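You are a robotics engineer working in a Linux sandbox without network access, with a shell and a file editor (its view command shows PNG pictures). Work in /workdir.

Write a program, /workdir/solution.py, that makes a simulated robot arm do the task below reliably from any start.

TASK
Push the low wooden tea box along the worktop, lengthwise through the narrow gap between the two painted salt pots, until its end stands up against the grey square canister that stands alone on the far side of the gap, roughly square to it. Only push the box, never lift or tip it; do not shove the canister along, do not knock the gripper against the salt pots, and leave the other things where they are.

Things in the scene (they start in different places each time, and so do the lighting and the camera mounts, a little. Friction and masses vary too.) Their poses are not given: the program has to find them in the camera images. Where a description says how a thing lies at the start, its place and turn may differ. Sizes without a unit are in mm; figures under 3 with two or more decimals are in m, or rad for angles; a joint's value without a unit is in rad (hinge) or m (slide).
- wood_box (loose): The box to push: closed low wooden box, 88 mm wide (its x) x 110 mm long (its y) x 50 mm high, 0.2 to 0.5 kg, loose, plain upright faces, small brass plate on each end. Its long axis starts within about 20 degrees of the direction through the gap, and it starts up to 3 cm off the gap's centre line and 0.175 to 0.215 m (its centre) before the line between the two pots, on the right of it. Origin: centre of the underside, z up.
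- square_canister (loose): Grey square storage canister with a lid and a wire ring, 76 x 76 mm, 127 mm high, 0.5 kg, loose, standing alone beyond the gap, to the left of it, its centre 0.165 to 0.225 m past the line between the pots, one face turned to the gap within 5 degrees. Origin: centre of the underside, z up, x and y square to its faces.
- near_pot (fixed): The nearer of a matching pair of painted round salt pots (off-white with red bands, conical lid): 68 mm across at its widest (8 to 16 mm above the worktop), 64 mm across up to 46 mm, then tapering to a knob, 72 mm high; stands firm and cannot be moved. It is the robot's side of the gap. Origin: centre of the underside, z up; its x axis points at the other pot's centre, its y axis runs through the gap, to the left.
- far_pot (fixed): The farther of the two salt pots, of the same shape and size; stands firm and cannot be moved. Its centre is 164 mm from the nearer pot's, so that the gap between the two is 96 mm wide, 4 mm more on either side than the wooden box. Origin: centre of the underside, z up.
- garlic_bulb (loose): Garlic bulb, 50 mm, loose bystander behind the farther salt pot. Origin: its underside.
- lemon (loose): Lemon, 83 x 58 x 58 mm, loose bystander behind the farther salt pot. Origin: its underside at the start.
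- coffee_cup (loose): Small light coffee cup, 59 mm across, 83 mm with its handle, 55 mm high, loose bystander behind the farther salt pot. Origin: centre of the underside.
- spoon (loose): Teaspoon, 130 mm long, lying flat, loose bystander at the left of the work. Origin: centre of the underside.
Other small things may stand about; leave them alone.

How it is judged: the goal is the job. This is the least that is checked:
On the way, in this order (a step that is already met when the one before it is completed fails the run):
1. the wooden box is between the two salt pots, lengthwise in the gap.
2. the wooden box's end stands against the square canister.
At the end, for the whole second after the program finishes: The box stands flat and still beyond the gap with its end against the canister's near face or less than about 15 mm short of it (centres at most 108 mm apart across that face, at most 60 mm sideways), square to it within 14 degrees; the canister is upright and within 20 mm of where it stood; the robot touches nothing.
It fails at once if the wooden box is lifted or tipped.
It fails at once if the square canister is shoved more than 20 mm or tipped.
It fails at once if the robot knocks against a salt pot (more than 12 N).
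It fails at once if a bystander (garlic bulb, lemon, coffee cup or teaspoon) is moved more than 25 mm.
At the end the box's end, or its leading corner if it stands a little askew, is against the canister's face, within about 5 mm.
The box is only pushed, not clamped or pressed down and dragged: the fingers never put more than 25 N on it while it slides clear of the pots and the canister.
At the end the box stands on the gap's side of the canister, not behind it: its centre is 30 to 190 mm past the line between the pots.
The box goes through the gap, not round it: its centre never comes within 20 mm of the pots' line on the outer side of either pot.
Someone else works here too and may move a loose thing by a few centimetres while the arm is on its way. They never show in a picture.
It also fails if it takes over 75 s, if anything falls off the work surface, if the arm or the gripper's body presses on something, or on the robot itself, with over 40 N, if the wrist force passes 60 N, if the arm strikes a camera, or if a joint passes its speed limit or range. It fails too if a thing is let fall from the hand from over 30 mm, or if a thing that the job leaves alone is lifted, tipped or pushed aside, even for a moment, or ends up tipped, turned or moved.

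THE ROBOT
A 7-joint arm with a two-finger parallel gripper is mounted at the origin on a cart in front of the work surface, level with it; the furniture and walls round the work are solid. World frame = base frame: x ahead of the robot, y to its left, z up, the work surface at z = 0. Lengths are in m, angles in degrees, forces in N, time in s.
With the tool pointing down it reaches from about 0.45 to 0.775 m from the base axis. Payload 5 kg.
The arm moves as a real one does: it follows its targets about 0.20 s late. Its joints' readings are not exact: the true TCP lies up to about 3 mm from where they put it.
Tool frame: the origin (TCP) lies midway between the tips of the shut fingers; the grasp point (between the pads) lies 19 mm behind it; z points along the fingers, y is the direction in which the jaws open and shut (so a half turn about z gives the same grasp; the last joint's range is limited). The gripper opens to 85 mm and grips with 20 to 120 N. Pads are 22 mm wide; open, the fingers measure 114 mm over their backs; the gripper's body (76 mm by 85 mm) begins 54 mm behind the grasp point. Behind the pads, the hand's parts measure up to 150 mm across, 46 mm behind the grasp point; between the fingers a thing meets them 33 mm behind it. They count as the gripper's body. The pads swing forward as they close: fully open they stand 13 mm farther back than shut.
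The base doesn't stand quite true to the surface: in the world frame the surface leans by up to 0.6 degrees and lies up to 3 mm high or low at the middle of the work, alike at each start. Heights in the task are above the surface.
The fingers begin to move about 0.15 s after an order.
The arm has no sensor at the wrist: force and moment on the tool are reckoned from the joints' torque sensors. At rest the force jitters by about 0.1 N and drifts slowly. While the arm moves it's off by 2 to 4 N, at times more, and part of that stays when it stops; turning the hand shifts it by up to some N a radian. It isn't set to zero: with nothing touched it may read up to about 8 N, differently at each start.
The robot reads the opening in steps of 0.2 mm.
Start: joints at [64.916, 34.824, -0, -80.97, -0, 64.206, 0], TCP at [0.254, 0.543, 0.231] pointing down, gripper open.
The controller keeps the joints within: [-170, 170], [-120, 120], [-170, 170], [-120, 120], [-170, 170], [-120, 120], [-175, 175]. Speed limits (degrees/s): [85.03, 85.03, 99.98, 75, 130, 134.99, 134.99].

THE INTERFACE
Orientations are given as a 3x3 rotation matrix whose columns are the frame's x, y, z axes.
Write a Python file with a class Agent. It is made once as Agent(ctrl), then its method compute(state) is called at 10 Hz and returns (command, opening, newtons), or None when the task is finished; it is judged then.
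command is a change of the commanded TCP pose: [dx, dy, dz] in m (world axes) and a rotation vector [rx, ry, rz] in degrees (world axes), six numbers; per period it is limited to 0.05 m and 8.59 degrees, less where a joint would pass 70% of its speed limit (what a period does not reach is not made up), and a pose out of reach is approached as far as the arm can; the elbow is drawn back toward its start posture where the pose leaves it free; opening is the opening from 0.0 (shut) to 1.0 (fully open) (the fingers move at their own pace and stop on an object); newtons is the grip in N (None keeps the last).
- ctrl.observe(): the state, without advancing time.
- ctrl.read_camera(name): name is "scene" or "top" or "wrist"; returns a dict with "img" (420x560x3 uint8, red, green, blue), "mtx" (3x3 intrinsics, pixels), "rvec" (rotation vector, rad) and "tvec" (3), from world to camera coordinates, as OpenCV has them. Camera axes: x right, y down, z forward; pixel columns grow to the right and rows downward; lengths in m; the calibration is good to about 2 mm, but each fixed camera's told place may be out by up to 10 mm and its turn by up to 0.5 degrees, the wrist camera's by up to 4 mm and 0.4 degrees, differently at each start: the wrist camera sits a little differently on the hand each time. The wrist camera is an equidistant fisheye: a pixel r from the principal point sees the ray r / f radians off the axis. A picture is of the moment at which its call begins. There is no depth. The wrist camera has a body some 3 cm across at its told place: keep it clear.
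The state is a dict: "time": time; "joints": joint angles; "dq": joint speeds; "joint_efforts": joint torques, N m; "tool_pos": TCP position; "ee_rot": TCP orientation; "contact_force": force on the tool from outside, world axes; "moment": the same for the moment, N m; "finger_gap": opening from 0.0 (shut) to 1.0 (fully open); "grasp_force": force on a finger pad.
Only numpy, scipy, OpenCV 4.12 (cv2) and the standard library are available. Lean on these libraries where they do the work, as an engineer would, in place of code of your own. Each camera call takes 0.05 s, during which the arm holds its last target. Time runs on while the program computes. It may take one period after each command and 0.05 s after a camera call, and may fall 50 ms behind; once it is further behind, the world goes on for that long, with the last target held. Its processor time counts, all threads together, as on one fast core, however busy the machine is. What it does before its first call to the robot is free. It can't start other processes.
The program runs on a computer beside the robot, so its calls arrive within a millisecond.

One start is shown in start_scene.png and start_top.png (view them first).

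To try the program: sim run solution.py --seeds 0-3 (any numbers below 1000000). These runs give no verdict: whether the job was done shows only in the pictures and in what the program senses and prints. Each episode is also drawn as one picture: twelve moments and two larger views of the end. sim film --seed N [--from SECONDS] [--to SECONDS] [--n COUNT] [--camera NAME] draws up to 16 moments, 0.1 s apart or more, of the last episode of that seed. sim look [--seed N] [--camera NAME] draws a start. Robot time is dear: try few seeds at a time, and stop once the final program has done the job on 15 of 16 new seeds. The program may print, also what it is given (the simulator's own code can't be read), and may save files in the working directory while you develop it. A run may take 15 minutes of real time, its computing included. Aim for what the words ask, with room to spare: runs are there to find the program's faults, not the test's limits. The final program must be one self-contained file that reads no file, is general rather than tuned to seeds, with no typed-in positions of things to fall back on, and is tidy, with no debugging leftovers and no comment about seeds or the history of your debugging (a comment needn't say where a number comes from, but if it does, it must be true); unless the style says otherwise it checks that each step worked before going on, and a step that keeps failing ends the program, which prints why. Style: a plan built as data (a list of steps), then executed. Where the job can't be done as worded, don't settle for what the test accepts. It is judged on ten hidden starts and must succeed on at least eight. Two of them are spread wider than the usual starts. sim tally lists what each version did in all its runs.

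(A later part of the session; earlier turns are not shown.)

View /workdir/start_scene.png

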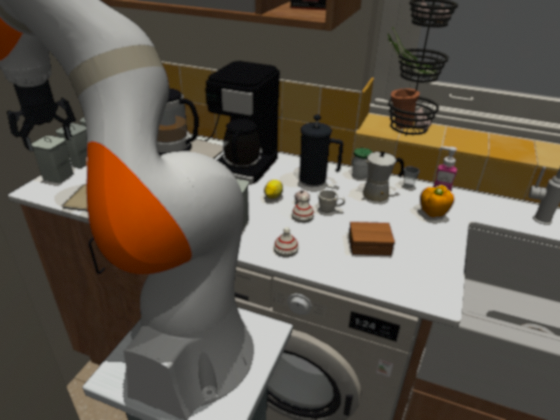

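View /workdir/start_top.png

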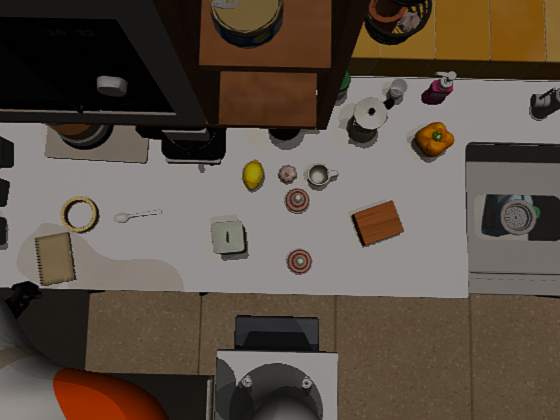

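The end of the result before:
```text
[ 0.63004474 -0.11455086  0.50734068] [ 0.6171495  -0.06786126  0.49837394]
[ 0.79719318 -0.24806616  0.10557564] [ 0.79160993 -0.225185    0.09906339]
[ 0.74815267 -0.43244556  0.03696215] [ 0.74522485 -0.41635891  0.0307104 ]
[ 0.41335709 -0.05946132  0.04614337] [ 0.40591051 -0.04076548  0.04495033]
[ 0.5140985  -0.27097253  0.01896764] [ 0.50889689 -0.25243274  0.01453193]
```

```bash
cd /workdir; mkdir -p data; cat > t1.py <<'E'
import cv2,numpy as np
out=[]
for i in range(1,7):
    im=cv2.imread(f'pics/look_{i}.png')[130:300,180:460]
    f=im[...,::-1].astype('f4')+4
    f/=np.median(f.reshape(-1,3),0)
    L=np.log(f)
    rg=L[...,0]-L[...,1]; gb=L[...,1]-L[...,2]
    v=lambda x,s:cv2.cvtColor(np.clip(128+x*s,0,255).astype('u1'),cv2.COLOR_GRAY2BGR)
    out.append(np.hstack([im,v(rg,150),v(gb,150),v(rg,1200)]))
cv2.imwrite('m.png',cv2.resize(np.vstack(out),None,fx=1.5,fy=1.5))
E
python3 t1.py
```

View /workdir/m.png

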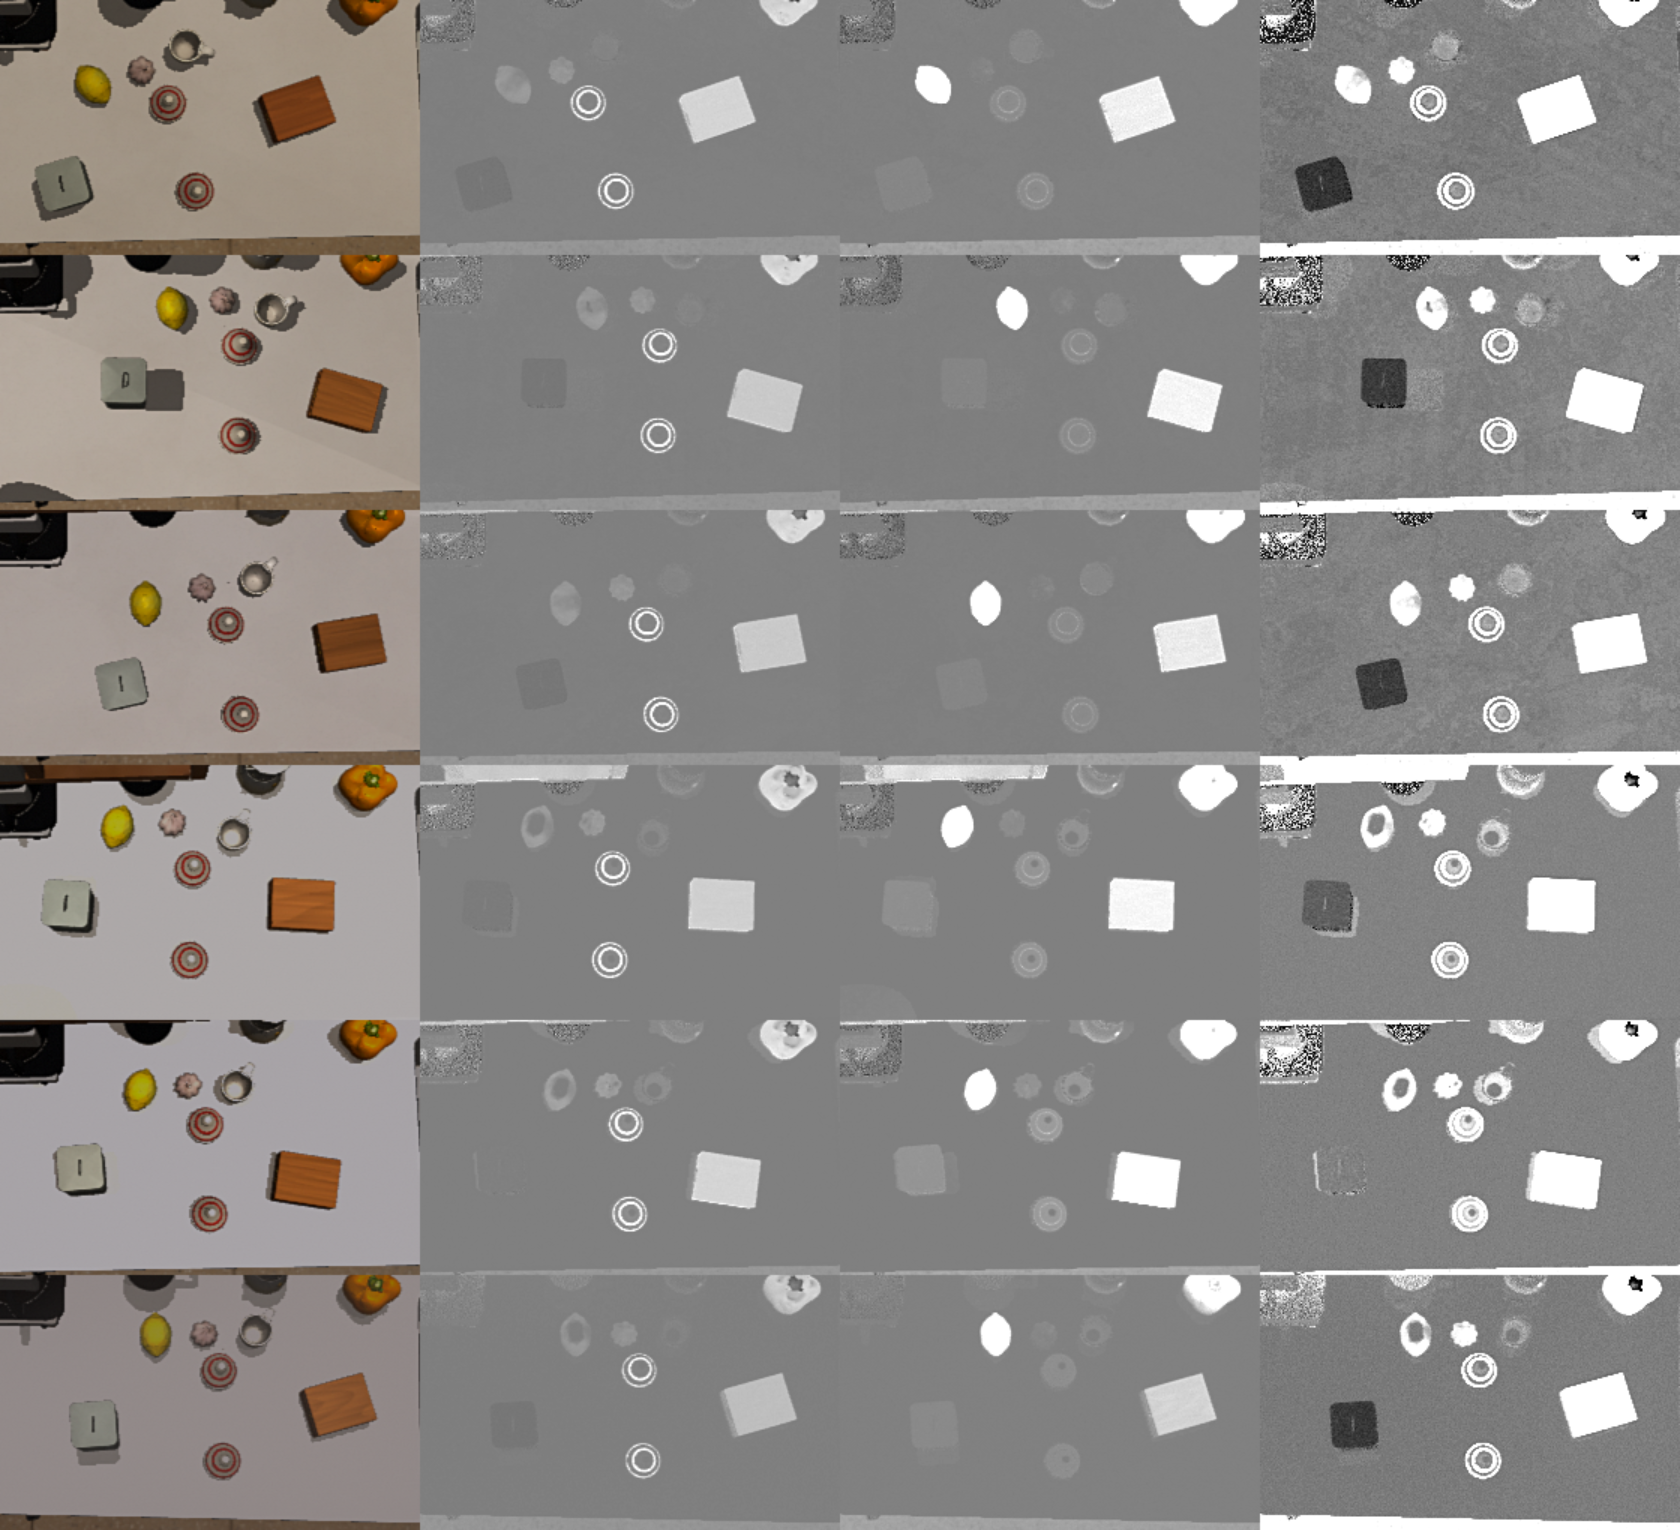

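```bash
cd /workdir; cat > probe1.py <<'E'
import numpy as np, pickle, cv2
from scipy.spatial.transform import Rotation as Ro
np.set_printoptions(precision=4,suppress=True)
def rot(yaw,tilt):
    return Ro.from_euler('z',yaw).as_matrix()@Ro.from_euler('y',-np.radians(tilt)).as_matrix()@np.diag([1,-1,-1.])
def rect(v,z):
    X,Y=np.meshgrid(np.arange(.3,.75,.002),np.arange(-.47,.35,.002),indexing='ij')
    p=cv2.projectPoints(np.stack([X,Y,X*0+z],-1).reshape(-1,3),np.array(v['rvec']),np.array(v['tvec']),np.array(v['mtx']),None)[0].reshape(*X.shape,2).astype('f4')
    f=cv2.remap(v['img'],p,None,cv2.INTER_LINEAR).astype('f4')+4
    L=np.log(f/np.median(f.reshape(-1,3),0)); return L[...,0]-L[...,1],X,Y
class Agent:
    def __init__(s,c): s.c=c; s.g=None; s.log=[]
    def compute(s,st):
        s.st=st
        if s.g is None: s.p=st['tool_pos'].copy(); s.R=st['ee_rot'].copy(); s.g=s.run()
        return next(s.g,None)
    def go(s,p,R,v=.2,op=.52):
        p0,R0=s.p.copy(),s.R.copy(); rv=Ro.from_matrix(R@R0.T).as_rotvec()
        n=int(max(np.linalg.norm(p-p0)/v,np.linalg.norm(rv)/.7,.3)*15)+1
        for i in range(1,n+1):
            f=(1-np.cos(np.pi*i/n))/2; q=p0+f*(p-p0); Q=Ro.from_rotvec(rv*f).as_matrix()@R0
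            c=np.r_[q-s.p,np.degrees(Ro.from_matrix(Q@s.R.T).as_rotvec())]; s.p,s.R=q,Q
            yield c,op,20
        for i in range(6): yield np.zeros(6),op,20
        print(round(s.st['time'],1),s.st['tool_pos']-p,np.degrees(Ro.from_matrix(s.st['ee_rot']@R.T).as_rotvec()),s.st['joints'].round(),s.st['contact_force'])
        s.log.append((s.st,{n:s.c.read_camera(n) for n in('wrist','top')}))
    def run(s):
        v=s.c.read_camera('top'); s.log.append((s.st,{'top':v,'wrist':s.c.read_camera('wrist')}))
        rg,X,Y=rect(v,.05)
        k=np.hypot(*np.mgrid[-20:21,-20:21])*2
        T=(np.exp(-((k-18)/3)**2)+.6*np.exp(-((k-31)/3)**2)).astype('f4')
        m=np.pad(cv2.matchTemplate(rg,T,cv2.TM_CCOEFF_NORMED),20); P=[]
        for _ in range(2):
            i=np.unravel_index(m.argmax(),m.shape); P.append([X[i],Y[i]]); print(m[i]); m[np.hypot(X-X[i],Y-Y[i])<.05]=0
        P=np.array(sorted(P)); G=P.mean(0); e=(P[1]-P[0]); print(P,np.linalg.norm(e)); e/=np.linalg.norm(e); d=np.array([-e[1],e[0]]); yaw=np.arctan2(d[1],d[0])
        b=(rg>.3)&(np.hypot(X-(G-.195*d)[0],Y-(G-.195*d)[1])<.11); B=np.array([X[b].mean(),Y[b].mean()]); print(B)
        W=lambda a,l,z:np.r_[G+a*d+l*e,z]
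        yield from s.go(np.array([.42,.25,.22]),rot(1.3,10))
        yield from s.go(W(.12,-.06,.19),rot(yaw,25))
        yield from s.go(W(.0,-.03,.13),rot(yaw,35))
        yield from s.go(W(.04,0,.09),rot(yaw,35))
        yield from s.go(W(-.04,0,.11),rot(yaw,20))
        yield from s.go(W(-.0,0,.10),rot(yaw,20))
        yield from s.go(W(-.0,0,.026),rot(yaw,20),.1)
        yield from s.go(W(-.07,0,.04),rot(yaw,20),.1)
        yield from s.go(W(-.07,0,.12),rot(yaw,20))
        yield from s.go(np.r_[B-.03*d,.13],rot(yaw,30))
        yield from s.go(np.r_[B-.11*d,.11],rot(yaw,20))
        yield from s.go(np.r_[B-.10*d,.026],rot(yaw,20),.1)
        pickle.dump((s.log,P,B),open('data/p1_%d.pkl'%int(abs(P[0,0]*1e3+B[1]*1e5)),'wb'))
E
sim run probe1.py --seeds 5; ls data
```

```text
seed 5: ran (23.0 s)
  peaks (forces smoothed over 0.04 s; joint_speed as a share of its limit): {'wrist_N': 1.33, 'joint_speed': 0.47}
  printed:
    0.76437527
    0.7433113
    [[ 0.394 -0.106]
     [ 0.556 -0.106]] 0.1620000000000002
    [ 0.4502 -0.278 ]
    3.3 [-0.  0.  0.] [-0.001   0.     -0.0018] [  26.   19.   -0. -109.   10.   46.  -55.] [-0.1606 -2.4167 -0.4573]
    5.8 [0. 0. 0.] [-0.003   0.0007 -0.004 ] [ -15.   21.   -0. -115.   30.   55. -125.] [ 1.0293 -5.3519 -1.1144]
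    7.6 [-0.      0.0001  0.    ] [-0.0035  0.0028 -0.0005] [ -34.   40.    3. -100.   31.   63. -142.] [-0.7389 -4.4887 -0.953 ]
    8.8 [-0.0001 -0.0001  0.0001] [0.0001 0.0016 0.0006] [ -33.   45.    8.  -99.   31.   57. -138.] [-0.1454 -5.205   0.524 ]
    10.2 [ 0.      0.0001 -0.    ] [0.0137 0.0001 0.    ] [ -31.   39.    4.  -98.   19.   54. -130.] [ 0.7575 -3.5502 -1.4603]
    11.4 [ 0.     -0.0001  0.    ] [ 0.0001  0.0003 -0.0005] [ -29.   39.    7. -101.   19.   50. -127.] [ 0.9022 -4.4206 -1.0593]
    13.3 [0. 0. 0.] [ 0.0001  0.0005 -0.0001] [ -31.   47.    9. -101.   18.   42. -128.] [ 0.1118 -4.3353  0.0522]
    15.1 [ 0.  0. -0.] [-0.0004 -0.0006 -0.0008] [ -37.   48.    9.  -95.   15.   48. -131.] [-1.3596 -3.4401  0.9268]
    16.4 [ 0.     -0.     -0.0001] [-0.0004 -0.0008 -0.0007] [ -37.   40.    9.  -95.   14.   56. -129.] [ 0.4852 -4.6162 -1.8542]
    18.2 [ 0.  0. -0.] [-0.0045  0.0004 -0.0014] [ -51.   50.    9.  -77.   15.   75. -140.] [ 0.1953 -4.5087 -0.9757]
    19.6 [-0.      0.0001  0.    ] [ 0.0097  0.0008 -0.001 ] [ -51.   53.    6.  -71.    9.   71. -141.] [ 1.3003 -3.9168  0.4795]
    21.6 [0. 0. 0.] [ 0.0011  0.0008 -0.0002] [ -51.   59.    6.  -73.    9.   63. -142.] [ 1.0208 -4.2574  1.5026]
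seed 5 drawn, picture: /workdir/pics/film_2_5.png
1 run
p1_27403.pkl
```

```bash
cd /workdir; python3 -c "
import pickle,cv2,numpy as np
L,P,B=pickle.load(open('data/p1_27403.pkl','rb'))
for n in('wrist','top'):
  ims=[l[1][n]['img'][...,::-1] for l in L[1:]]
  cv2.imwrite(n+'.png',np.vstack([np.hstack(ims[i:i+3]) for i in (0,3,6,9)]))
"
```

View /workdir/wrist.png

View /workdir/top.png

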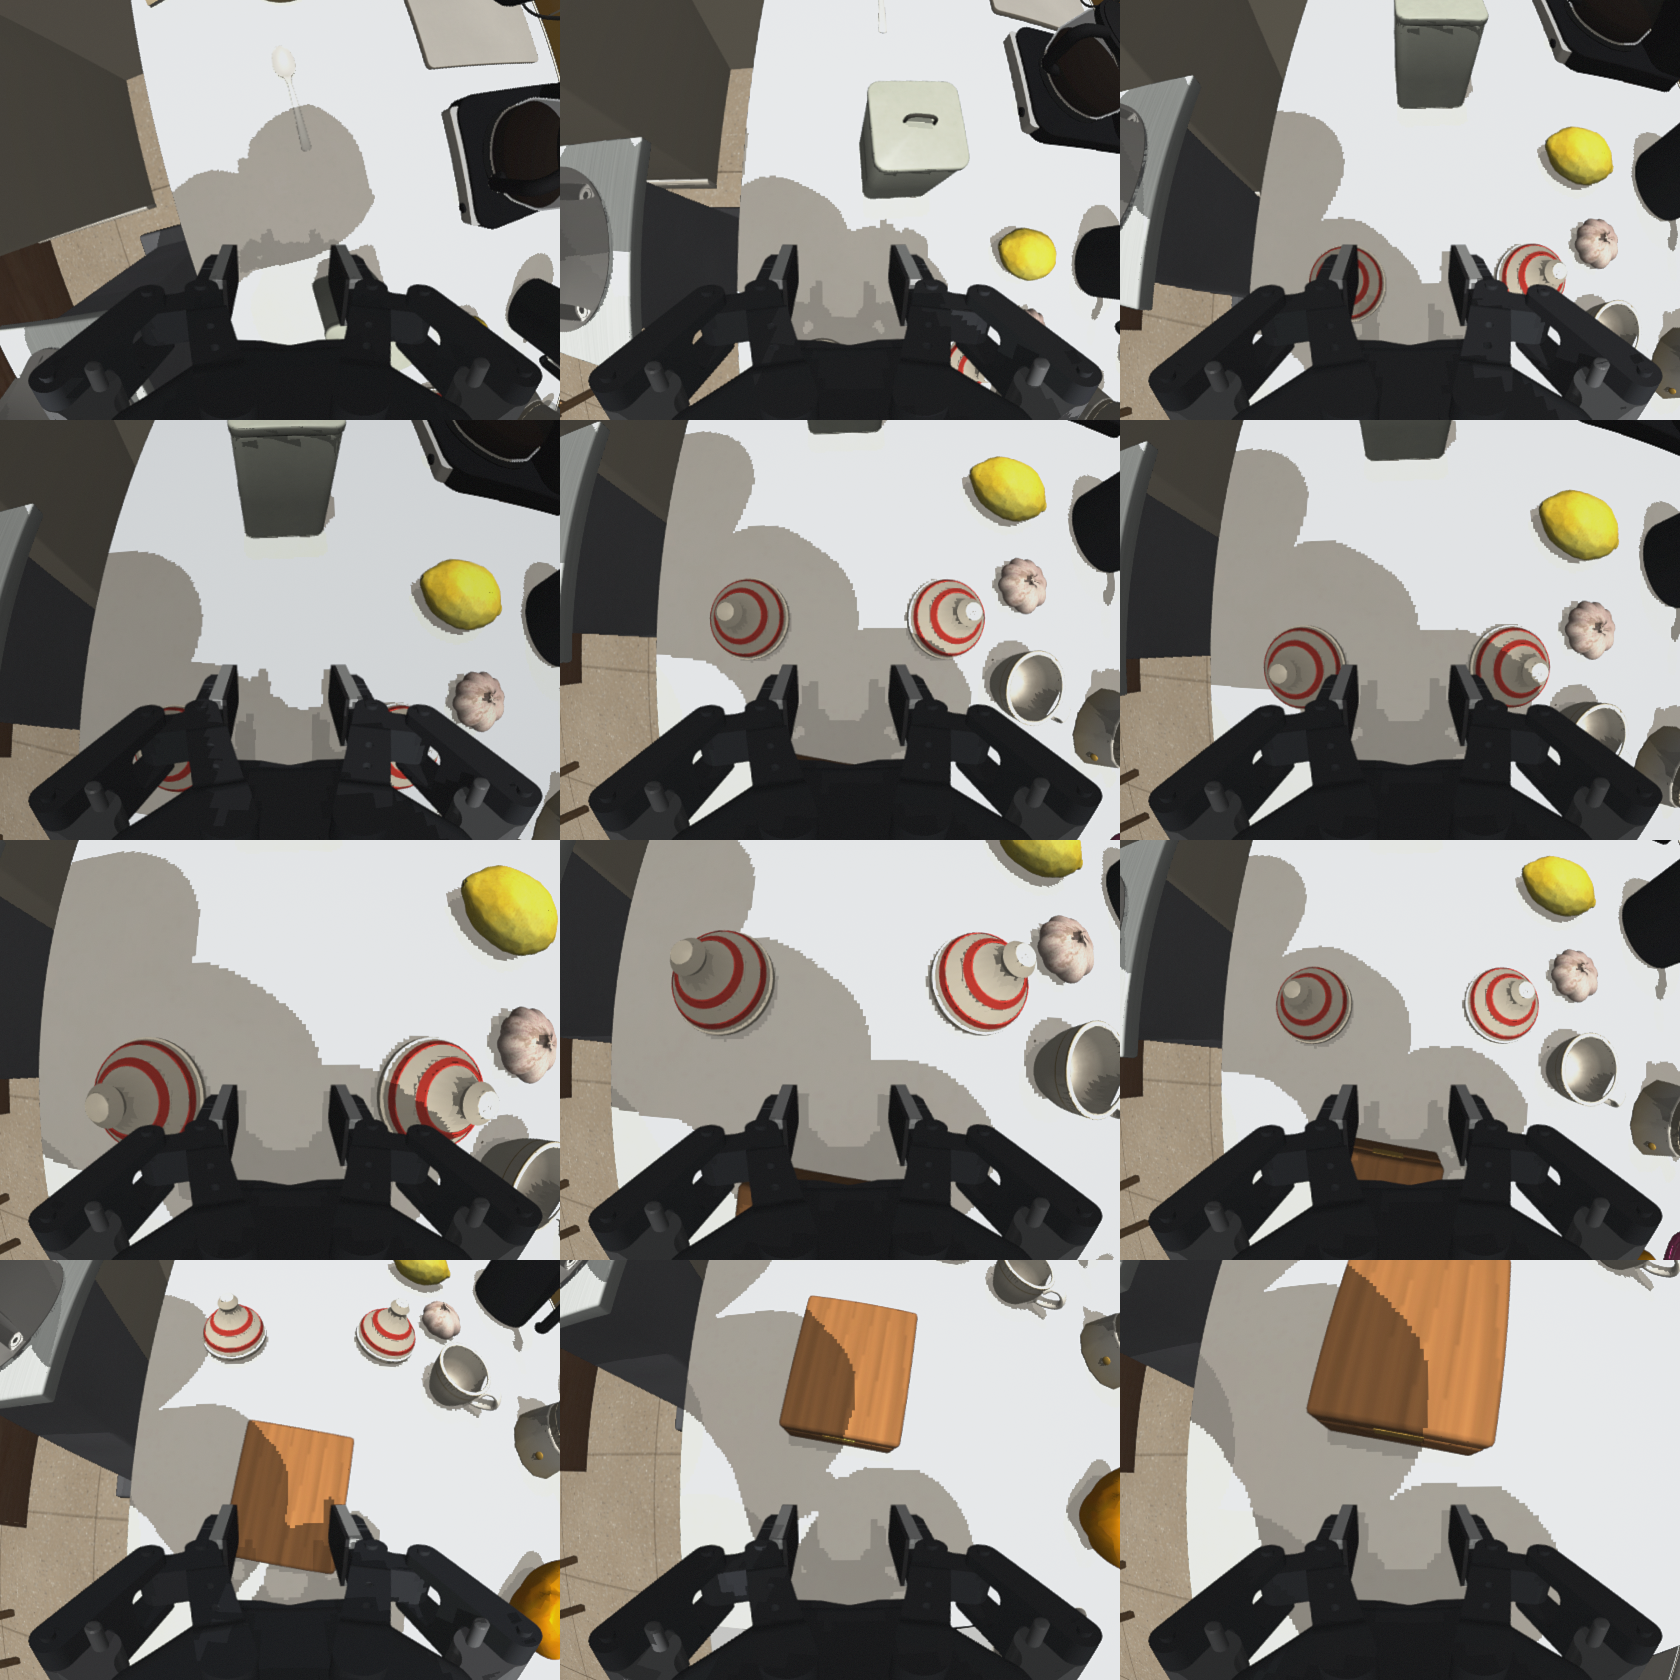

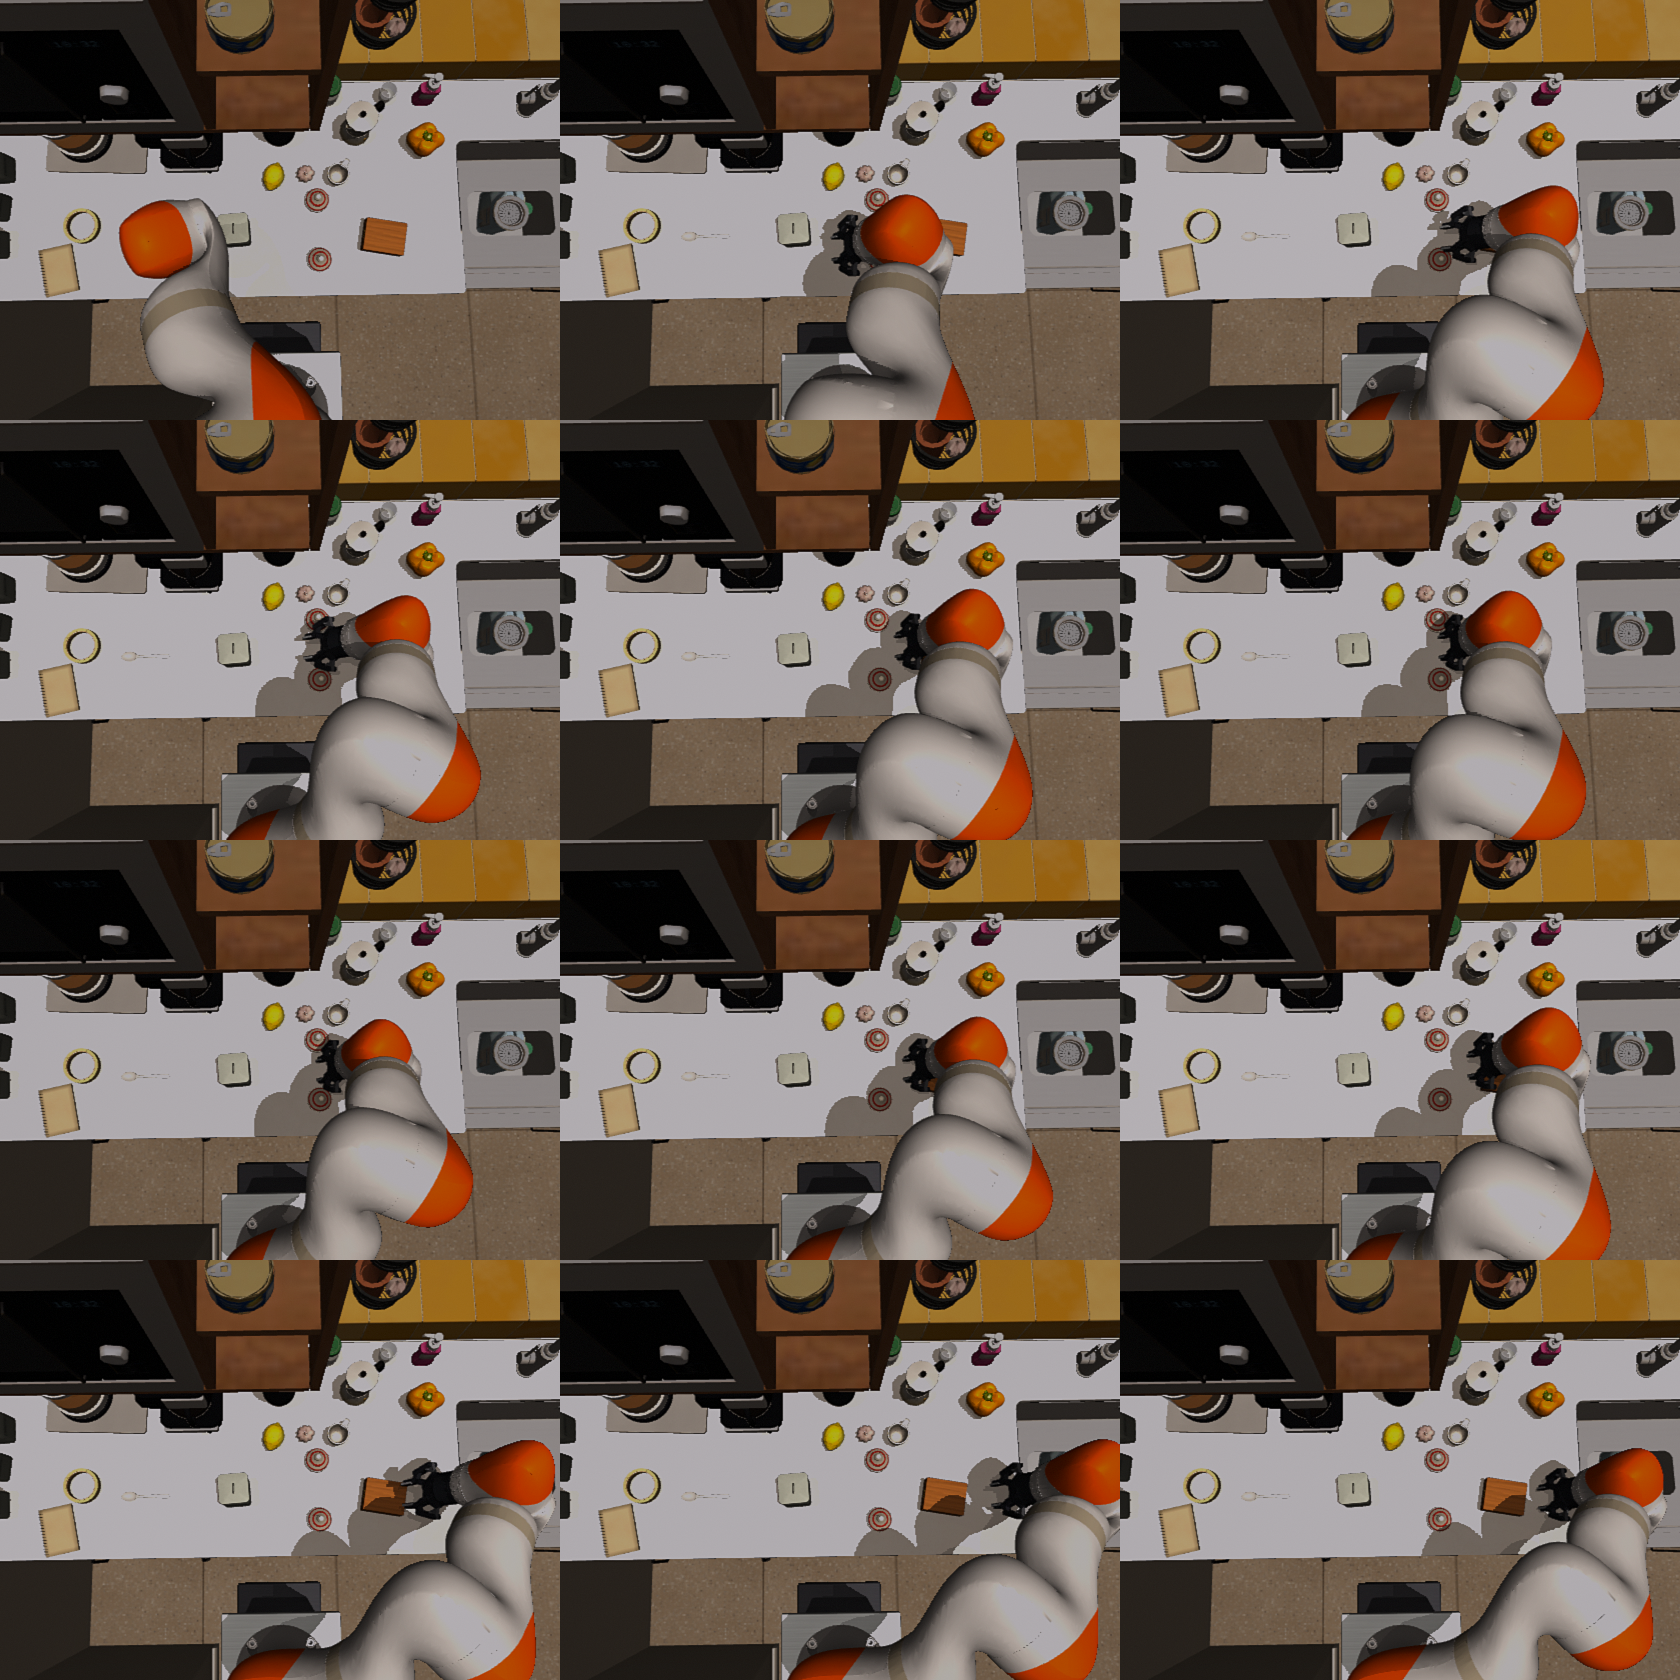

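```bash
cd /workdir; cat > t2.py <<'E'
import pickle,cv2,numpy as np
L,P,B=pickle.load(open('data/p1_27403.pkl','rb'))
rows=[]
for k,(x,y) in ((2,(260,50)),(4,(190,0)),(10,(180,0)),(8,(80,70)),(12,(180,70))):
    im=L[k][1]['wrist']['img']; l=np.log(im.astype('f4')+4)[y:y+160,x:x+200]
    v=lambda x,s:cv2.cvtColor(np.clip(80+x*s,0,255).astype('u1'),cv2.COLOR_GRAY2BGR)
    rows.append(np.hstack([im[y:y+160,x:x+200,::-1],v(l[...,0]-l[...,1],150),v(l[...,1]-.5*l[...,0]-.5*l[...,2],1500)]))
cv2.imwrite('m.png',cv2.resize(np.vstack(rows),None,fx=2.4,fy=2.4,interpolation=cv2.INTER_CUBIC))
for st,f in L[:4]:
    v=f['wrist'];R=cv2.Rodrigues(np.array(v['rvec']))[0];c=-R.T@np.ravel(v['tvec']);print(st['ee_rot'].T@(c-st['tool_pos']),(st['ee_rot'].T@R.T).round(3).tolist())
E
python3 t2.py
```

View /workdir/m.png

```text
[ 0.07407878 -0.00244343 -0.14260481] [[-0.001, -0.958, -0.286], [1.0, -0.001, -0.0], [0.0, -0.286, 0.958]]
[ 0.07407681 -0.0024481  -0.14260366] [[-0.001, -0.958, -0.286], [1.0, -0.001, -0.0], [0.0, -0.286, 0.958]]
[ 0.0740794  -0.0024453  -0.14260307] [[-0.001, -0.958, -0.286], [1.0, -0.001, -0.0], [0.0, -0.286, 0.958]]
[ 0.07407483 -0.00244684 -0.14260529] [[-0.001, -0.958, -0.286], [1.0, -0.001, -0.0], [0.0, -0.286, 0.958]]
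```

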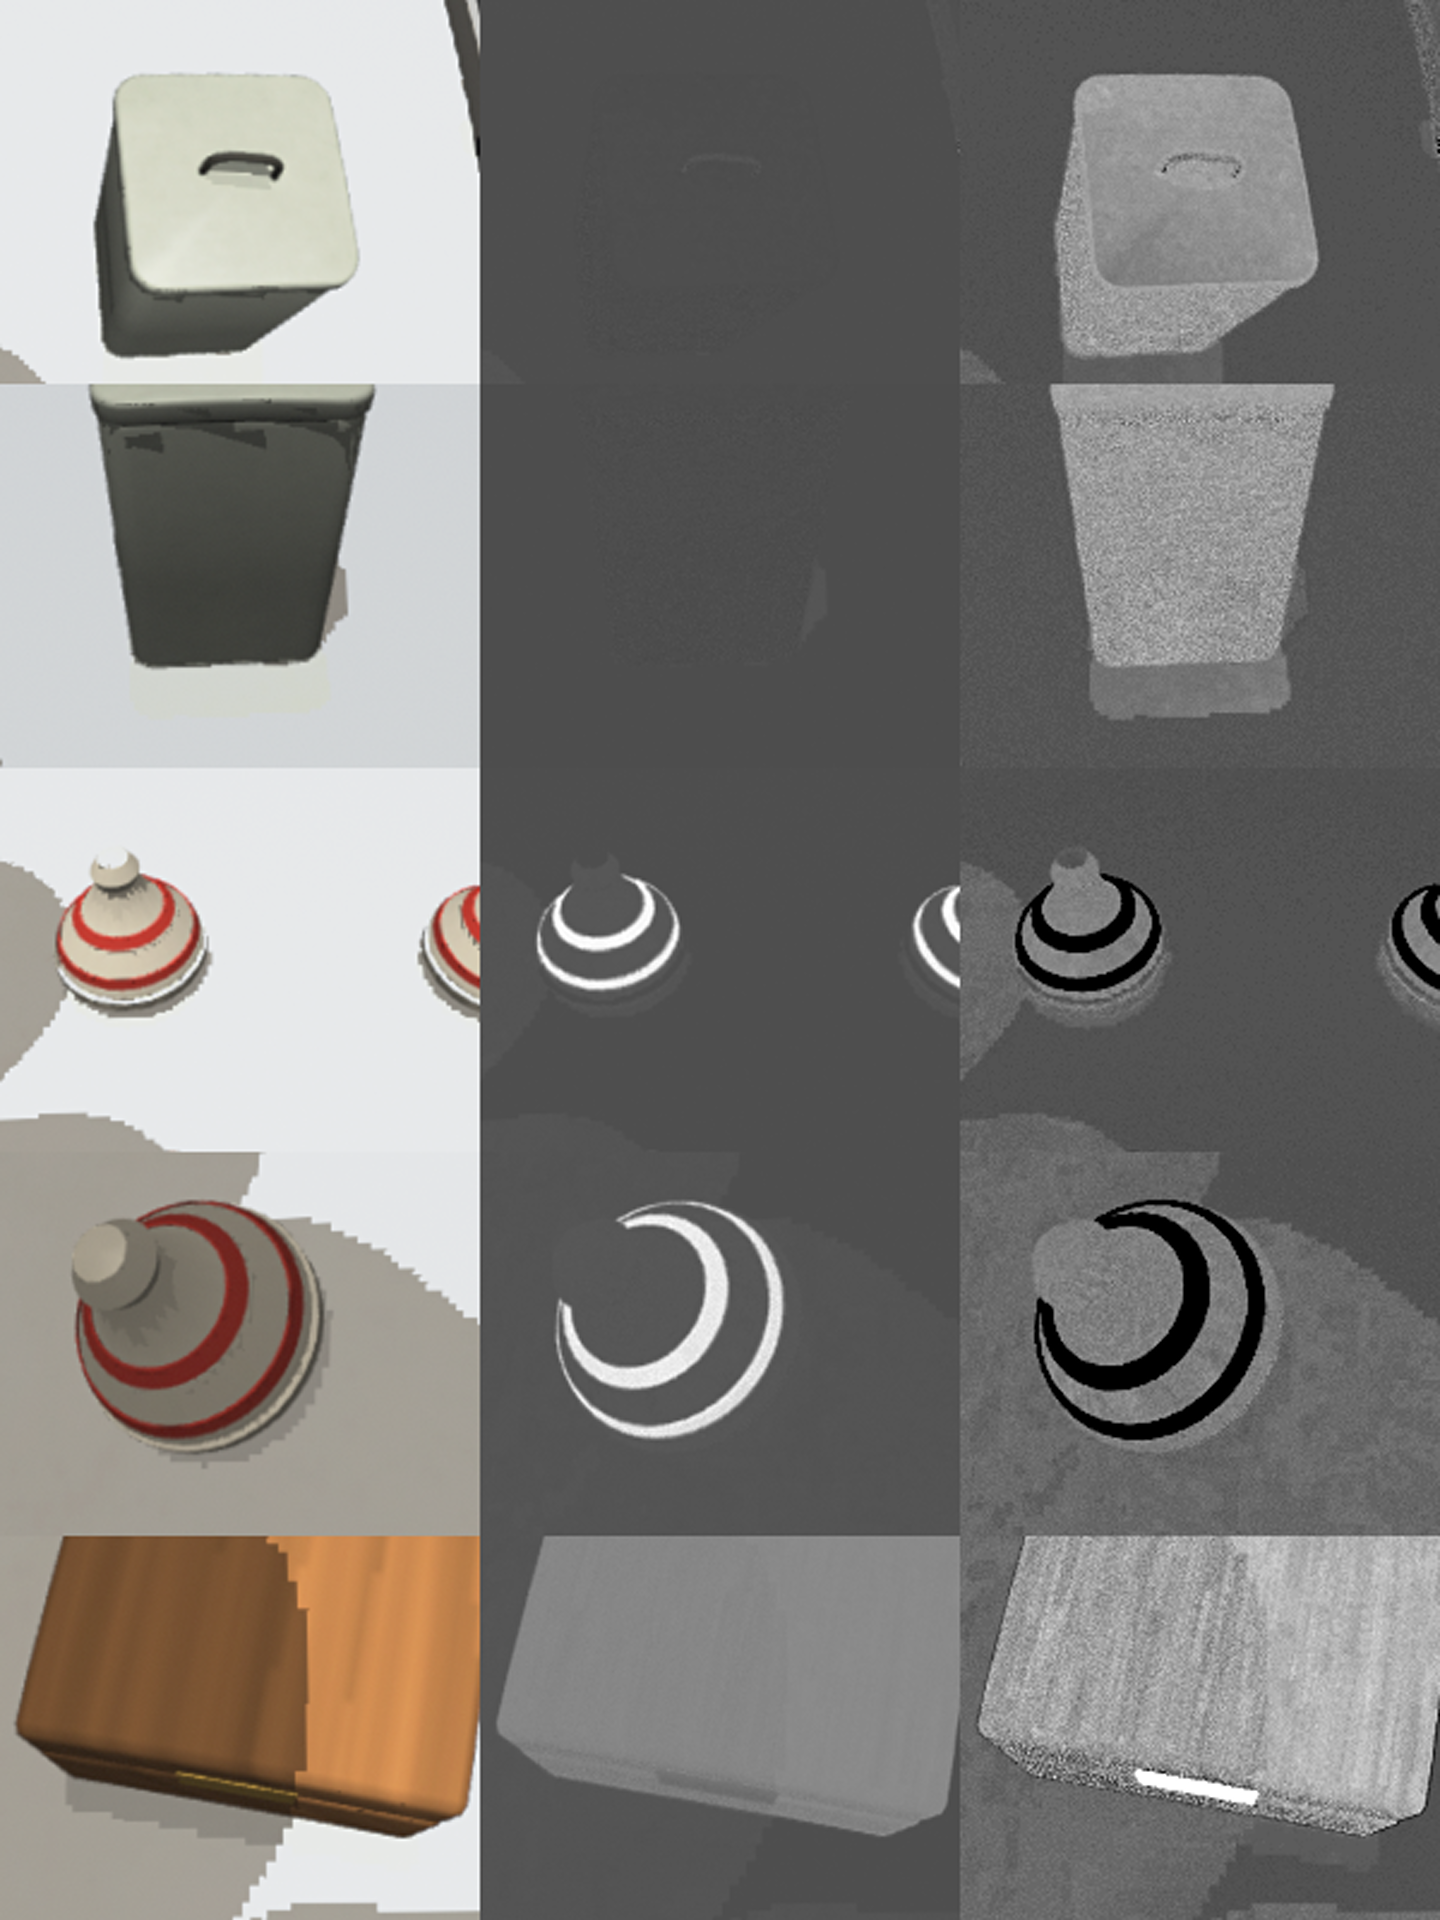

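```bash
cd /workdir; cat > vis.py <<'E'
import cv2
import numpy as np
from scipy.optimize import lsq_linear
from scipy.spatial.transform import Rotation

# ---------------------------------------------------------------- the things (m, rad)
BOX_LENGTH, BOX_WIDTH, BOX_HEIGHT = 0.110, 0.088, 0.050
CANISTER_WIDTH = 0.076
POT_SPACING = 0.164
POT_BANDS = ((0.0195, 0.036), (0.0305, 0.021))   # radius and height of the two red bands


def rounded_slice(half_x, half_y, corner, z):
    """Points round a horizontal rectangle with rounded corners."""
    a = (np.arange(4)[:, None] + np.linspace(0, 1, 4)).ravel() * np.pi / 2
    sx, sy = np.repeat([1, -1, -1, 1], 4), np.repeat([1, 1, -1, -1], 4)
    return np.c_[sx * (half_x - corner) + corner * np.cos(a),
                 sy * (half_y - corner) + corner * np.sin(a), np.full(16, z)]


BOX_SHAPE = np.vstack([rounded_slice(BOX_LENGTH / 2 - inset, BOX_WIDTH / 2 - inset, 0.002, z)
                       for inset, z in ((0.0006, 0.0006), (0, 0.002), (0, 0.048), (0.0006, 0.0494), (0.002, 0.05))])
CANISTER_SHAPE = np.vstack([rounded_slice(0.036, 0.036, 0.008, 0.001), rounded_slice(0.038, 0.038, 0.010, 0.105)])


# ---------------------------------------------------------------- planar poses (x, y, heading)
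def wrap(angle, period=2 * np.pi):
    return (angle + period / 2) % period - period / 2


def turn(angle):
    c, s = np.cos(angle), np.sin(angle)
    return np.array([[c, -s], [s, c]])


def compose(frame, local):
    """The world pose of a pose given in `frame`."""
    return np.r_[frame[:2] + turn(frame[2]) @ local[:2], frame[2] + local[2]]


def relative(frame, pose):
    """A world pose as seen from `frame`."""
    return np.r_[turn(-frame[2]) @ (pose[:2] - frame[:2]), wrap(pose[2] - frame[2])]


# ---------------------------------------------------------------- vision
class Picture:
    """One camera picture, sampled at world points."""

    def __init__(self, shot, fisheye):
        self.img = shot["img"]
        self.mtx = np.asarray(shot["mtx"], float)
        self.rot = cv2.Rodrigues(np.asarray(shot["rvec"], float))[0]
        self.eye = -self.rot.T @ np.ravel(shot["tvec"])
        self.fisheye = fisheye
        pixels = self.img[self.img.shape[0] // 12:self.img.shape[0] * 2 // 3:6, ::6].reshape(-1, 3) + 4.0
        level = pixels.sum(1)
        self.white = np.median(pixels[level >= np.percentile(level, 80)], axis=0)   # the worktop

    def colours(self, points):
        """Colours at a 2-D array of points, relative to the worktop's; NaN outside the picture."""
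        cam = (points - self.eye) @ self.rot.T
        if self.fisheye:
            off_axis = np.hypot(cam[..., 0], cam[..., 1]) + 1e-9
            scale = np.arctan2(off_axis, cam[..., 2]) / off_axis
        else:
            scale = 1 / cam[..., 2]
        pixels = cam[..., :2] * scale[..., None] * np.diag(self.mtx)[:2] + self.mtx[:2, 2]
        rgb = cv2.remap(self.img, pixels.astype(np.float32), None, cv2.INTER_LINEAR) + 4.0
        rgb[((pixels < 1) | (pixels > np.array(self.img.shape[1::-1]) - 2)).any(-1)] = np.nan
        return rgb / self.white

    def across(self, points, normals, reach, count):
        """Colours along level lines through the points, and the offsets sampled."""
        offsets = np.linspace(-reach, reach, count)
        lines = np.repeat(points[:, None], count, 1)
        lines[..., :2] += normals[:, None] * offsets[:, None]
        return self.colours(lines), offsets

    def plan_view(self, grid, z):
        return self.colours(np.dstack([grid, np.full(grid.shape[:2], z)]))


def redness(rgb):
    return np.log(rgb[..., 0] / rgb[..., 1])


def woodness(rgb):
    """1 on the box's wood, 0 on the worktop, lit or shaded."""
    wood = np.clip((redness(rgb) - 0.12) / 0.2, 0, 1)
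    return wood * (np.log(rgb[..., 1] / rgb[..., 2]) > 0.12)


def greenness(rgb):
    """1 on the canister's greenish grey, 0 on the worktop and on strong colours."""
    log = np.log(rgb)
    green = np.clip((log[..., 1] - (log[..., 0] + log[..., 2]) / 2 - 0.015) / 0.035, 0, 1)
    return green * (np.abs(log[..., 0] - log[..., 2]) < 0.35)


CELL = 0.002


def make_grid(frame, along, sideways):
    a, b = np.meshgrid(np.arange(*along, CELL), np.arange(*sideways, CELL), indexing="ij")
    return frame[:2] + np.dstack([a, b]) @ turn(frame[2]).T


def place(shape, pose, floor):
    return np.c_[pose[:2] + shape[:, :2] @ turn(pose[2]).T, shape[:, 2] + floor]


def outline(picture, corners, spacing):
    """Points along a convex body's outline as the camera sees it, and their outward normals."""
    flat = (corners[:, :2] - picture.eye[:2]) / (picture.eye[2] - corners[:, 2:])
    hull = cv2.convexHull(flat.astype(np.float32), returnPoints=False).ravel()
    points, normals = [], []
    for i, j in zip(hull, np.roll(hull, -1)):
        edge = flat[j] - flat[i]
        length = np.linalg.norm(edge) * (picture.eye[2] - corners[i, 2])
        if length > 0.012:
            count = int(length / spacing)
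            share = (np.arange(count)[:, None] + 1) / (count + 1)
            points.append(corners[i] + share * (corners[j] - corners[i]))
            normals.append(np.tile([edge[1], -edge[0]] / np.linalg.norm(edge), (count, 1)))
    return np.vstack(points), np.vstack(normals)


def find_edges(picture, points, normals, reach, likeness):
    """Per point, how far out along its normal the body's colour gives way to the worktop's (NaN: not seen)."""
    rgb, offsets = picture.across(points, normals, reach, 33)
    inside = likeness(rgb)
    split = np.argmax(np.cumsum(np.nan_to_num(inside) - 0.5, 1), 1)
    before = np.arange(len(offsets)) <= split[:, None]
    near = np.abs(offsets - offsets[split][:, None]) < max(0.003, reach / 2)
    inner, outer = before & near, ~before & near

    def mean(values, mask):
        return np.where(mask, values, 0).sum(1) / np.maximum(mask.sum(1), 1)

    seen = ((inner.sum(1) > 2) & (outer.sum(1) > 2) & (mean(inside, inner) - mean(inside, outer) > 0.5)
            & (mean(rgb.mean(-1), outer) > 0.25) & (mean(redness(rgb), outer) < 0.25))
    return np.where(seen, offsets[split] + (offsets[1] - offsets[0]) / 2, np.nan)


def find_bands(picture, points, normals, reach):
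    """Per point, how far out along its normal the middle of a red band lies (NaN: not seen)."""
    rgb, offsets = picture.across(points, normals, reach, 25)
    red = np.clip(redness(rgb) - 0.35, 0, 0.5)
    seen = (red.max(1) > 0.2) & (red[:, 0] < 0.1) & (red[:, -1] < 0.1)
    return np.where(seen, red @ offsets / (red.sum(1) + 1e-9), np.nan)


def pose_step(picture, pose, points, normals, misses, tolerance, stiffness):
    """Robust least-squares change of (x, y, heading, floor) that explains the misses, and the inlier count."""
    seen = np.isfinite(misses)
    points, normals, misses = points[seen], normals[seen], misses[seen]
    arm = points[:, :2] - pose[:2]
    slant = (points[:, :2] - picture.eye[:2]) / (picture.eye[2] - points[:, 2:])
    jac = np.c_[normals, arm[:, 0] * normals[:, 1] - arm[:, 1] * normals[:, 0], (slant * normals).sum(1)]
    weights = np.ones(len(misses))
    for _ in range(6):
        step = np.linalg.solve(jac.T * weights @ jac + np.diag(stiffness), jac.T * weights @ misses)
        weights = 1 / (1 + ((misses - jac @ step) / tolerance) ** 2)
    return step, int((weights > 0.4).sum())
E
cat > cal.py <<'E'
from vis import *
import pickle
from scipy.optimize import least_squares
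np.set_printoptions(precision=4,suppress=True,linewidth=150)
L,P,B=pickle.load(open('data/p1_27403.pkl','rb'))
W=[Picture(l[1]['wrist'],True) for l in L]; T=[Picture(l[1]['top'],False) for l in L]
def fit(pic,shape,like,pose,floor,sz,reaches=(.02,.012,.006,.004,.004)):
    pose=np.array(pose,float)
    for r in reaches:
        p,n=outline(pic,place(shape,pose,floor),.003); m=find_edges(pic,p,n,r,like)
        s,k=pose_step(pic,pose,p,n,m,r/6,[.01,.01,1e-5,sz]); pose+=s[:3]; floor+=s[3]
    return pose,round(floor,4),k,len(p),np.nanstd(m).round(5)
for k in (10,11,12): print('box',k,*fit(W[k],BOX_SHAPE,woodness,[*B,1.45],0,.01))
for k in (0,1,10,11,12): print('boxT',k,*fit(T[k],BOX_SHAPE,woodness,[*B,1.45],0,1e6,(.02,.012,.008,.008)))
for k in (2,3,4,5,6): print('can',k,*fit(W[k],CANISTER_SHAPE,greenness,[.48,.11,1.57],0,1e6))
for k in range(13): print('canT',k,*fit(T[k],CANISTER_SHAPE,greenness,[.48,.11,1.57],0,1e6,(.02,.012,.008,.008)))
# band centre lines: red pixels, back-projected
def rays(pic):
    l=np.log(pic.img+4.); v,u=np.nonzero((l[...,0]-l[...,1]>.8)&(l[...,1]-l[...,2]<.3)&(pic.img[...,0]>60))
    x=(np.c_[u,v]-pic.mtx[:2,2])/pic.mtx[0,0]; th=np.hypot(*x.T)
    return np.c_[x*(np.sin(th)/th)[:,None],np.cos(th)]@pic.rot
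ks=(5,6,7,8,9,10); Rr=[rays(W[k]) for k in ks]
def res(x):
    o=[]
    for k,d in zip(ks,Rr):
        e=W[k].eye; c=[]
        for r,z in (x[4:6],x[6:8]):
            q=e[:2]+d[:,:2]*((z-e[2])/d[:,2])[:,None]
            for p in (x[0:2],x[2:4]): c.append(np.linalg.norm(q-p,axis=1)-r)
        c=np.array(c); o.append(c[np.abs(c).argmin(0),np.arange(len(d))])
    return np.concatenate(o)
x=np.r_[P.ravel(),.0195,.036,.0305,.021]
for s in (.004,.002): x=least_squares(res,x,loss='soft_l1',f_scale=s,x_scale=.01).x; print(x,np.linalg.norm(x[:2]-x[2:4]),res(x).std())
E
python3 cal.py
```

```text
box 10 [ 0.4586 -0.2773  1.3877] -0.0063 93 125 0.00014
box 11 [ 0.4598 -0.2759  1.3885] -0.0078 125 125 0.00015
box 12 [ 0.4593 -0.2767  1.3853] -0.006 100 134 0.00013
boxT 0 [ 0.453  -0.2812  1.4105] -0.0 52 129 0.00104
boxT 1 [ 0.4529 -0.2817  1.4115] -0.0 47 128 0.00108
boxT 10 [ 0.4522 -0.2831  1.4154] -0.0 60 128 0.00086
boxT 11 [ 0.4524 -0.2817  1.4039] -0.0 61 128 0.0007
boxT 12 [ 0.4524 -0.2813  1.4062] -0.0 67 129 0.00076
can 2 [0.4771 0.1204 1.6231] 0.0 35 100 0.00102
can 3 [0.479  0.1191 1.5914] -0.0 64 140 0.00099
can 4 [0.4748 0.1219 1.7936] -0.0 63 140 0.00119
can 5 [0.4791 0.1187 1.6364] -0.0 21 144 0.00067
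can 6 [0.4786 0.1191 1.6144] -0.0 34 134 0.0007
canT 0 [0.4744 0.1161 1.6314] 0.0 76 81 0.00069
canT 1 [0.4743 0.1156 1.626 ] 0.0 60 81 0.00171
canT 2 [0.4743 0.1161 1.6238] 0.0 76 81 0.00072
canT 3 [0.4743 0.1161 1.6306] 0.0 78 81 0.00066
canT 4 [0.4743 0.1161 1.6219] 0.0 76 81 0.00068
canT 5 [0.4743 0.1162 1.6354] 0.0 77 81 0.0007
canT 6 [0.4743 0.1161 1.6235] 0.0 76 81 0.00072
canT 7 [0.4743 0.1162 1.6306] 0.0 76 81 0.00067
canT 8 [0.4744 0.1162 1.6257] 0.0 79 81 0.00066
canT 9 [0.4744 0.1161 1.6199] 0.0 72 81 0.00073
canT 10 [0.4743 0.1162 1.6254] 0.0 76 81 0.00072
canT 11 [0.4743 0.1161 1.6266] 0.0 73 81 0.00072
canT 12 [0.4743 0.1163 1.6227] 0.0 76 81 0.00072
[ 0.4009 -0.1027  0.5637 -0.1024  0.0192  0.0373  0.0296  0.0225] 0.16271361823885447 0.01603256740470759
[ 0.4009 -0.1026  0.5637 -0.1024  0.0192  0.037   0.0296  0.0224] 0.16284019682171494 0.016051578057089098
```

```bash
cd /workdir; cat >> vis.py <<'E'


def band_points(picture, gap, floor):
    """Points on the pots' bands that face the camera, and their outward normals."""
    angles = np.linspace(0, 2 * np.pi, 48, endpoint=False)
    radial = np.c_[np.cos(angles), np.sin(angles)]
    points, normals = [], []
    for side in (-1, 1):
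        centre = compose(gap, np.array([0, side * POT_SPACING / 2, 0]))[:2]
        for radius, height in POT_BANDS:
            facing = radial[radial @ (picture.eye[:2] - centre) > -0.2 * (picture.eye[2] - height)]
            points.append(np.c_[centre + radius * facing, np.full(len(facing), floor + height)])
            normals.append(facing)
    return np.vstack(points), np.vstack(normals)
E
cat > cal2.py <<'E'
import vis
from vis import *
import pickle
from scipy.optimize import least_squares
np.set_printoptions(precision=4,suppress=True,linewidth=150)
L,P,B=pickle.load(open('data/p1_27403.pkl','rb'))
W=[Picture(l[1]['wrist'],True) for l in L]; T=[Picture(l[1]['top'],False) for l in L]
vis.POT_BANDS=((.0192,.043),(.0296,.0285))
obs=[]
for k in (5,6,7,8,9,10):
    pose=np.array([.4823,-.1025,1.572]);fl=-.006
    for r in (.005,.005,.005):
        p,n=band_points(W[k],pose,fl);m=find_bands(W[k],p,n,r)
        s,c=pose_step(W[k],pose,p,n,m,.0005,[.01,.01,1e-5,.01]);pose+=s[:3];fl+=s[3]
    print(k,pose,round(fl,4),c,len(p),np.nanstd(m))
    ok=np.isfinite(m);q=p.copy();q[:,:2]+=n*m[:,None]
    obs.append((W[k].eye,q[ok]-W[k].eye,(p[ok,2]-fl<.035).astype(int),np.sign(.4823-p[ok,0])))
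def res(x):
    o=[]
    for i,(e,d,b,s) in enumerate(obs):
        r=np.array(x[0:2])[b]; z=np.array([.043,x[2]])[b]+x[6+4*i]; g=x[3+4*i:6+4*i]
        q=e[:2]+d[:,:2]*((z-e[2])/d[:,2])[:,None]
        o.append(np.linalg.norm(q-g[:2]-.082*s[:,None]*turn(g[2])[:,1],axis=1)-r)
    return np.concatenate(o)
x=least_squares(res,np.r_[.0192,.0296,.0285,[.4823,-.1025,1.572,-.006]*6],loss='soft_l1',f_scale=.0003,x_scale=.01).x
print(x[:3],res(x).std());print(x[3:].reshape(-1,4))
# canister
def meas(pic,shape,pose,fl,r):
    p,n=outline(pic,place(shape,pose,fl),.003);m=find_edges(pic,p,n,r,greenness);ok=np.isfinite(m);q=p.copy();q[:,:2]+=n*m[:,None];return q[ok]
def shp(x): return np.vstack([rounded_slice(x[0],x[0],x[1],.001),rounded_slice(x[2],x[2],x[3],x[4])])
x=np.array([.036,.008,.038,.010,.105,.479,.119,1.62]);FL=-.006
for it,r in enumerate((.01,.006,.004,.004)):
    Q=[(W[k],meas(W[k],shp(x),x[5:],FL,r)) for k in (2,3,4,5,6)]
    def res(x):
        o=[]
        for pic,q in Q:
            f=lambda c:((c[:,:2]-pic.eye[:2])/(pic.eye[2]-c[:,2:])*1000)
            from scipy.spatial import ConvexHull
            E=ConvexHull(f(place(shp(x),x[5:],FL))).equations
            o.append((f(q)@E[:,:2].T+E[:,2]).max(1))
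        return np.concatenate(o)
    x=least_squares(res,x,loss='soft_l1',f_scale=1,x_scale=.01).x;print(x,res(x).std(),len(res(x)))
E
python3 cal2.py
```

```text
5 [ 0.4824 -0.1023  1.5712] -0.0077 128 131 0.0001120380758113371
6 [ 0.4817 -0.1022  1.5705] -0.0077 111 131 0.00014129373471400184
7 [ 0.4814 -0.1025  1.5701] -0.0075 84 119 0.00032954317308204133
8 [ 0.4828 -0.1025  1.5719] -0.0075 115 117 0.0001069250592082933
9 [ 0.4829 -0.102   1.5722] -0.0075 126 128 0.00010129931078773
10 [ 0.4853 -0.1028  1.578 ] -0.0059 108 110 0.00011369327656714459
[0.0192 0.0297 0.0284] 0.00015981808228682847
[[ 0.4824 -0.1022  1.5712 -0.0076]
 [ 0.4817 -0.1022  1.5706 -0.0076]
 [ 0.4814 -0.1025  1.5703 -0.0074]
 [ 0.4828 -0.1024  1.5719 -0.0074]
 [ 0.4829 -0.102   1.5722 -0.0074]
 [ 0.4853 -0.1027  1.5779 -0.0059]]
[0.0351 0.0023 0.0362 0.0068 0.1276 0.4785 0.1221 1.6168] 3.265771984984839 379
[ 0.0346 -0.0002  0.0357  0.0052  0.1298  0.4783  0.1218  1.624 ] 3.4889286623048803 436
[ 0.0348 -0.      0.0357  0.0046  0.1298  0.4782  0.1218  1.6237] 3.5423180917824544 462
[ 0.0347 -0.      0.0356  0.0036  0.1301  0.4782  0.1217  1.6229] 3.4730521565990027 459
```

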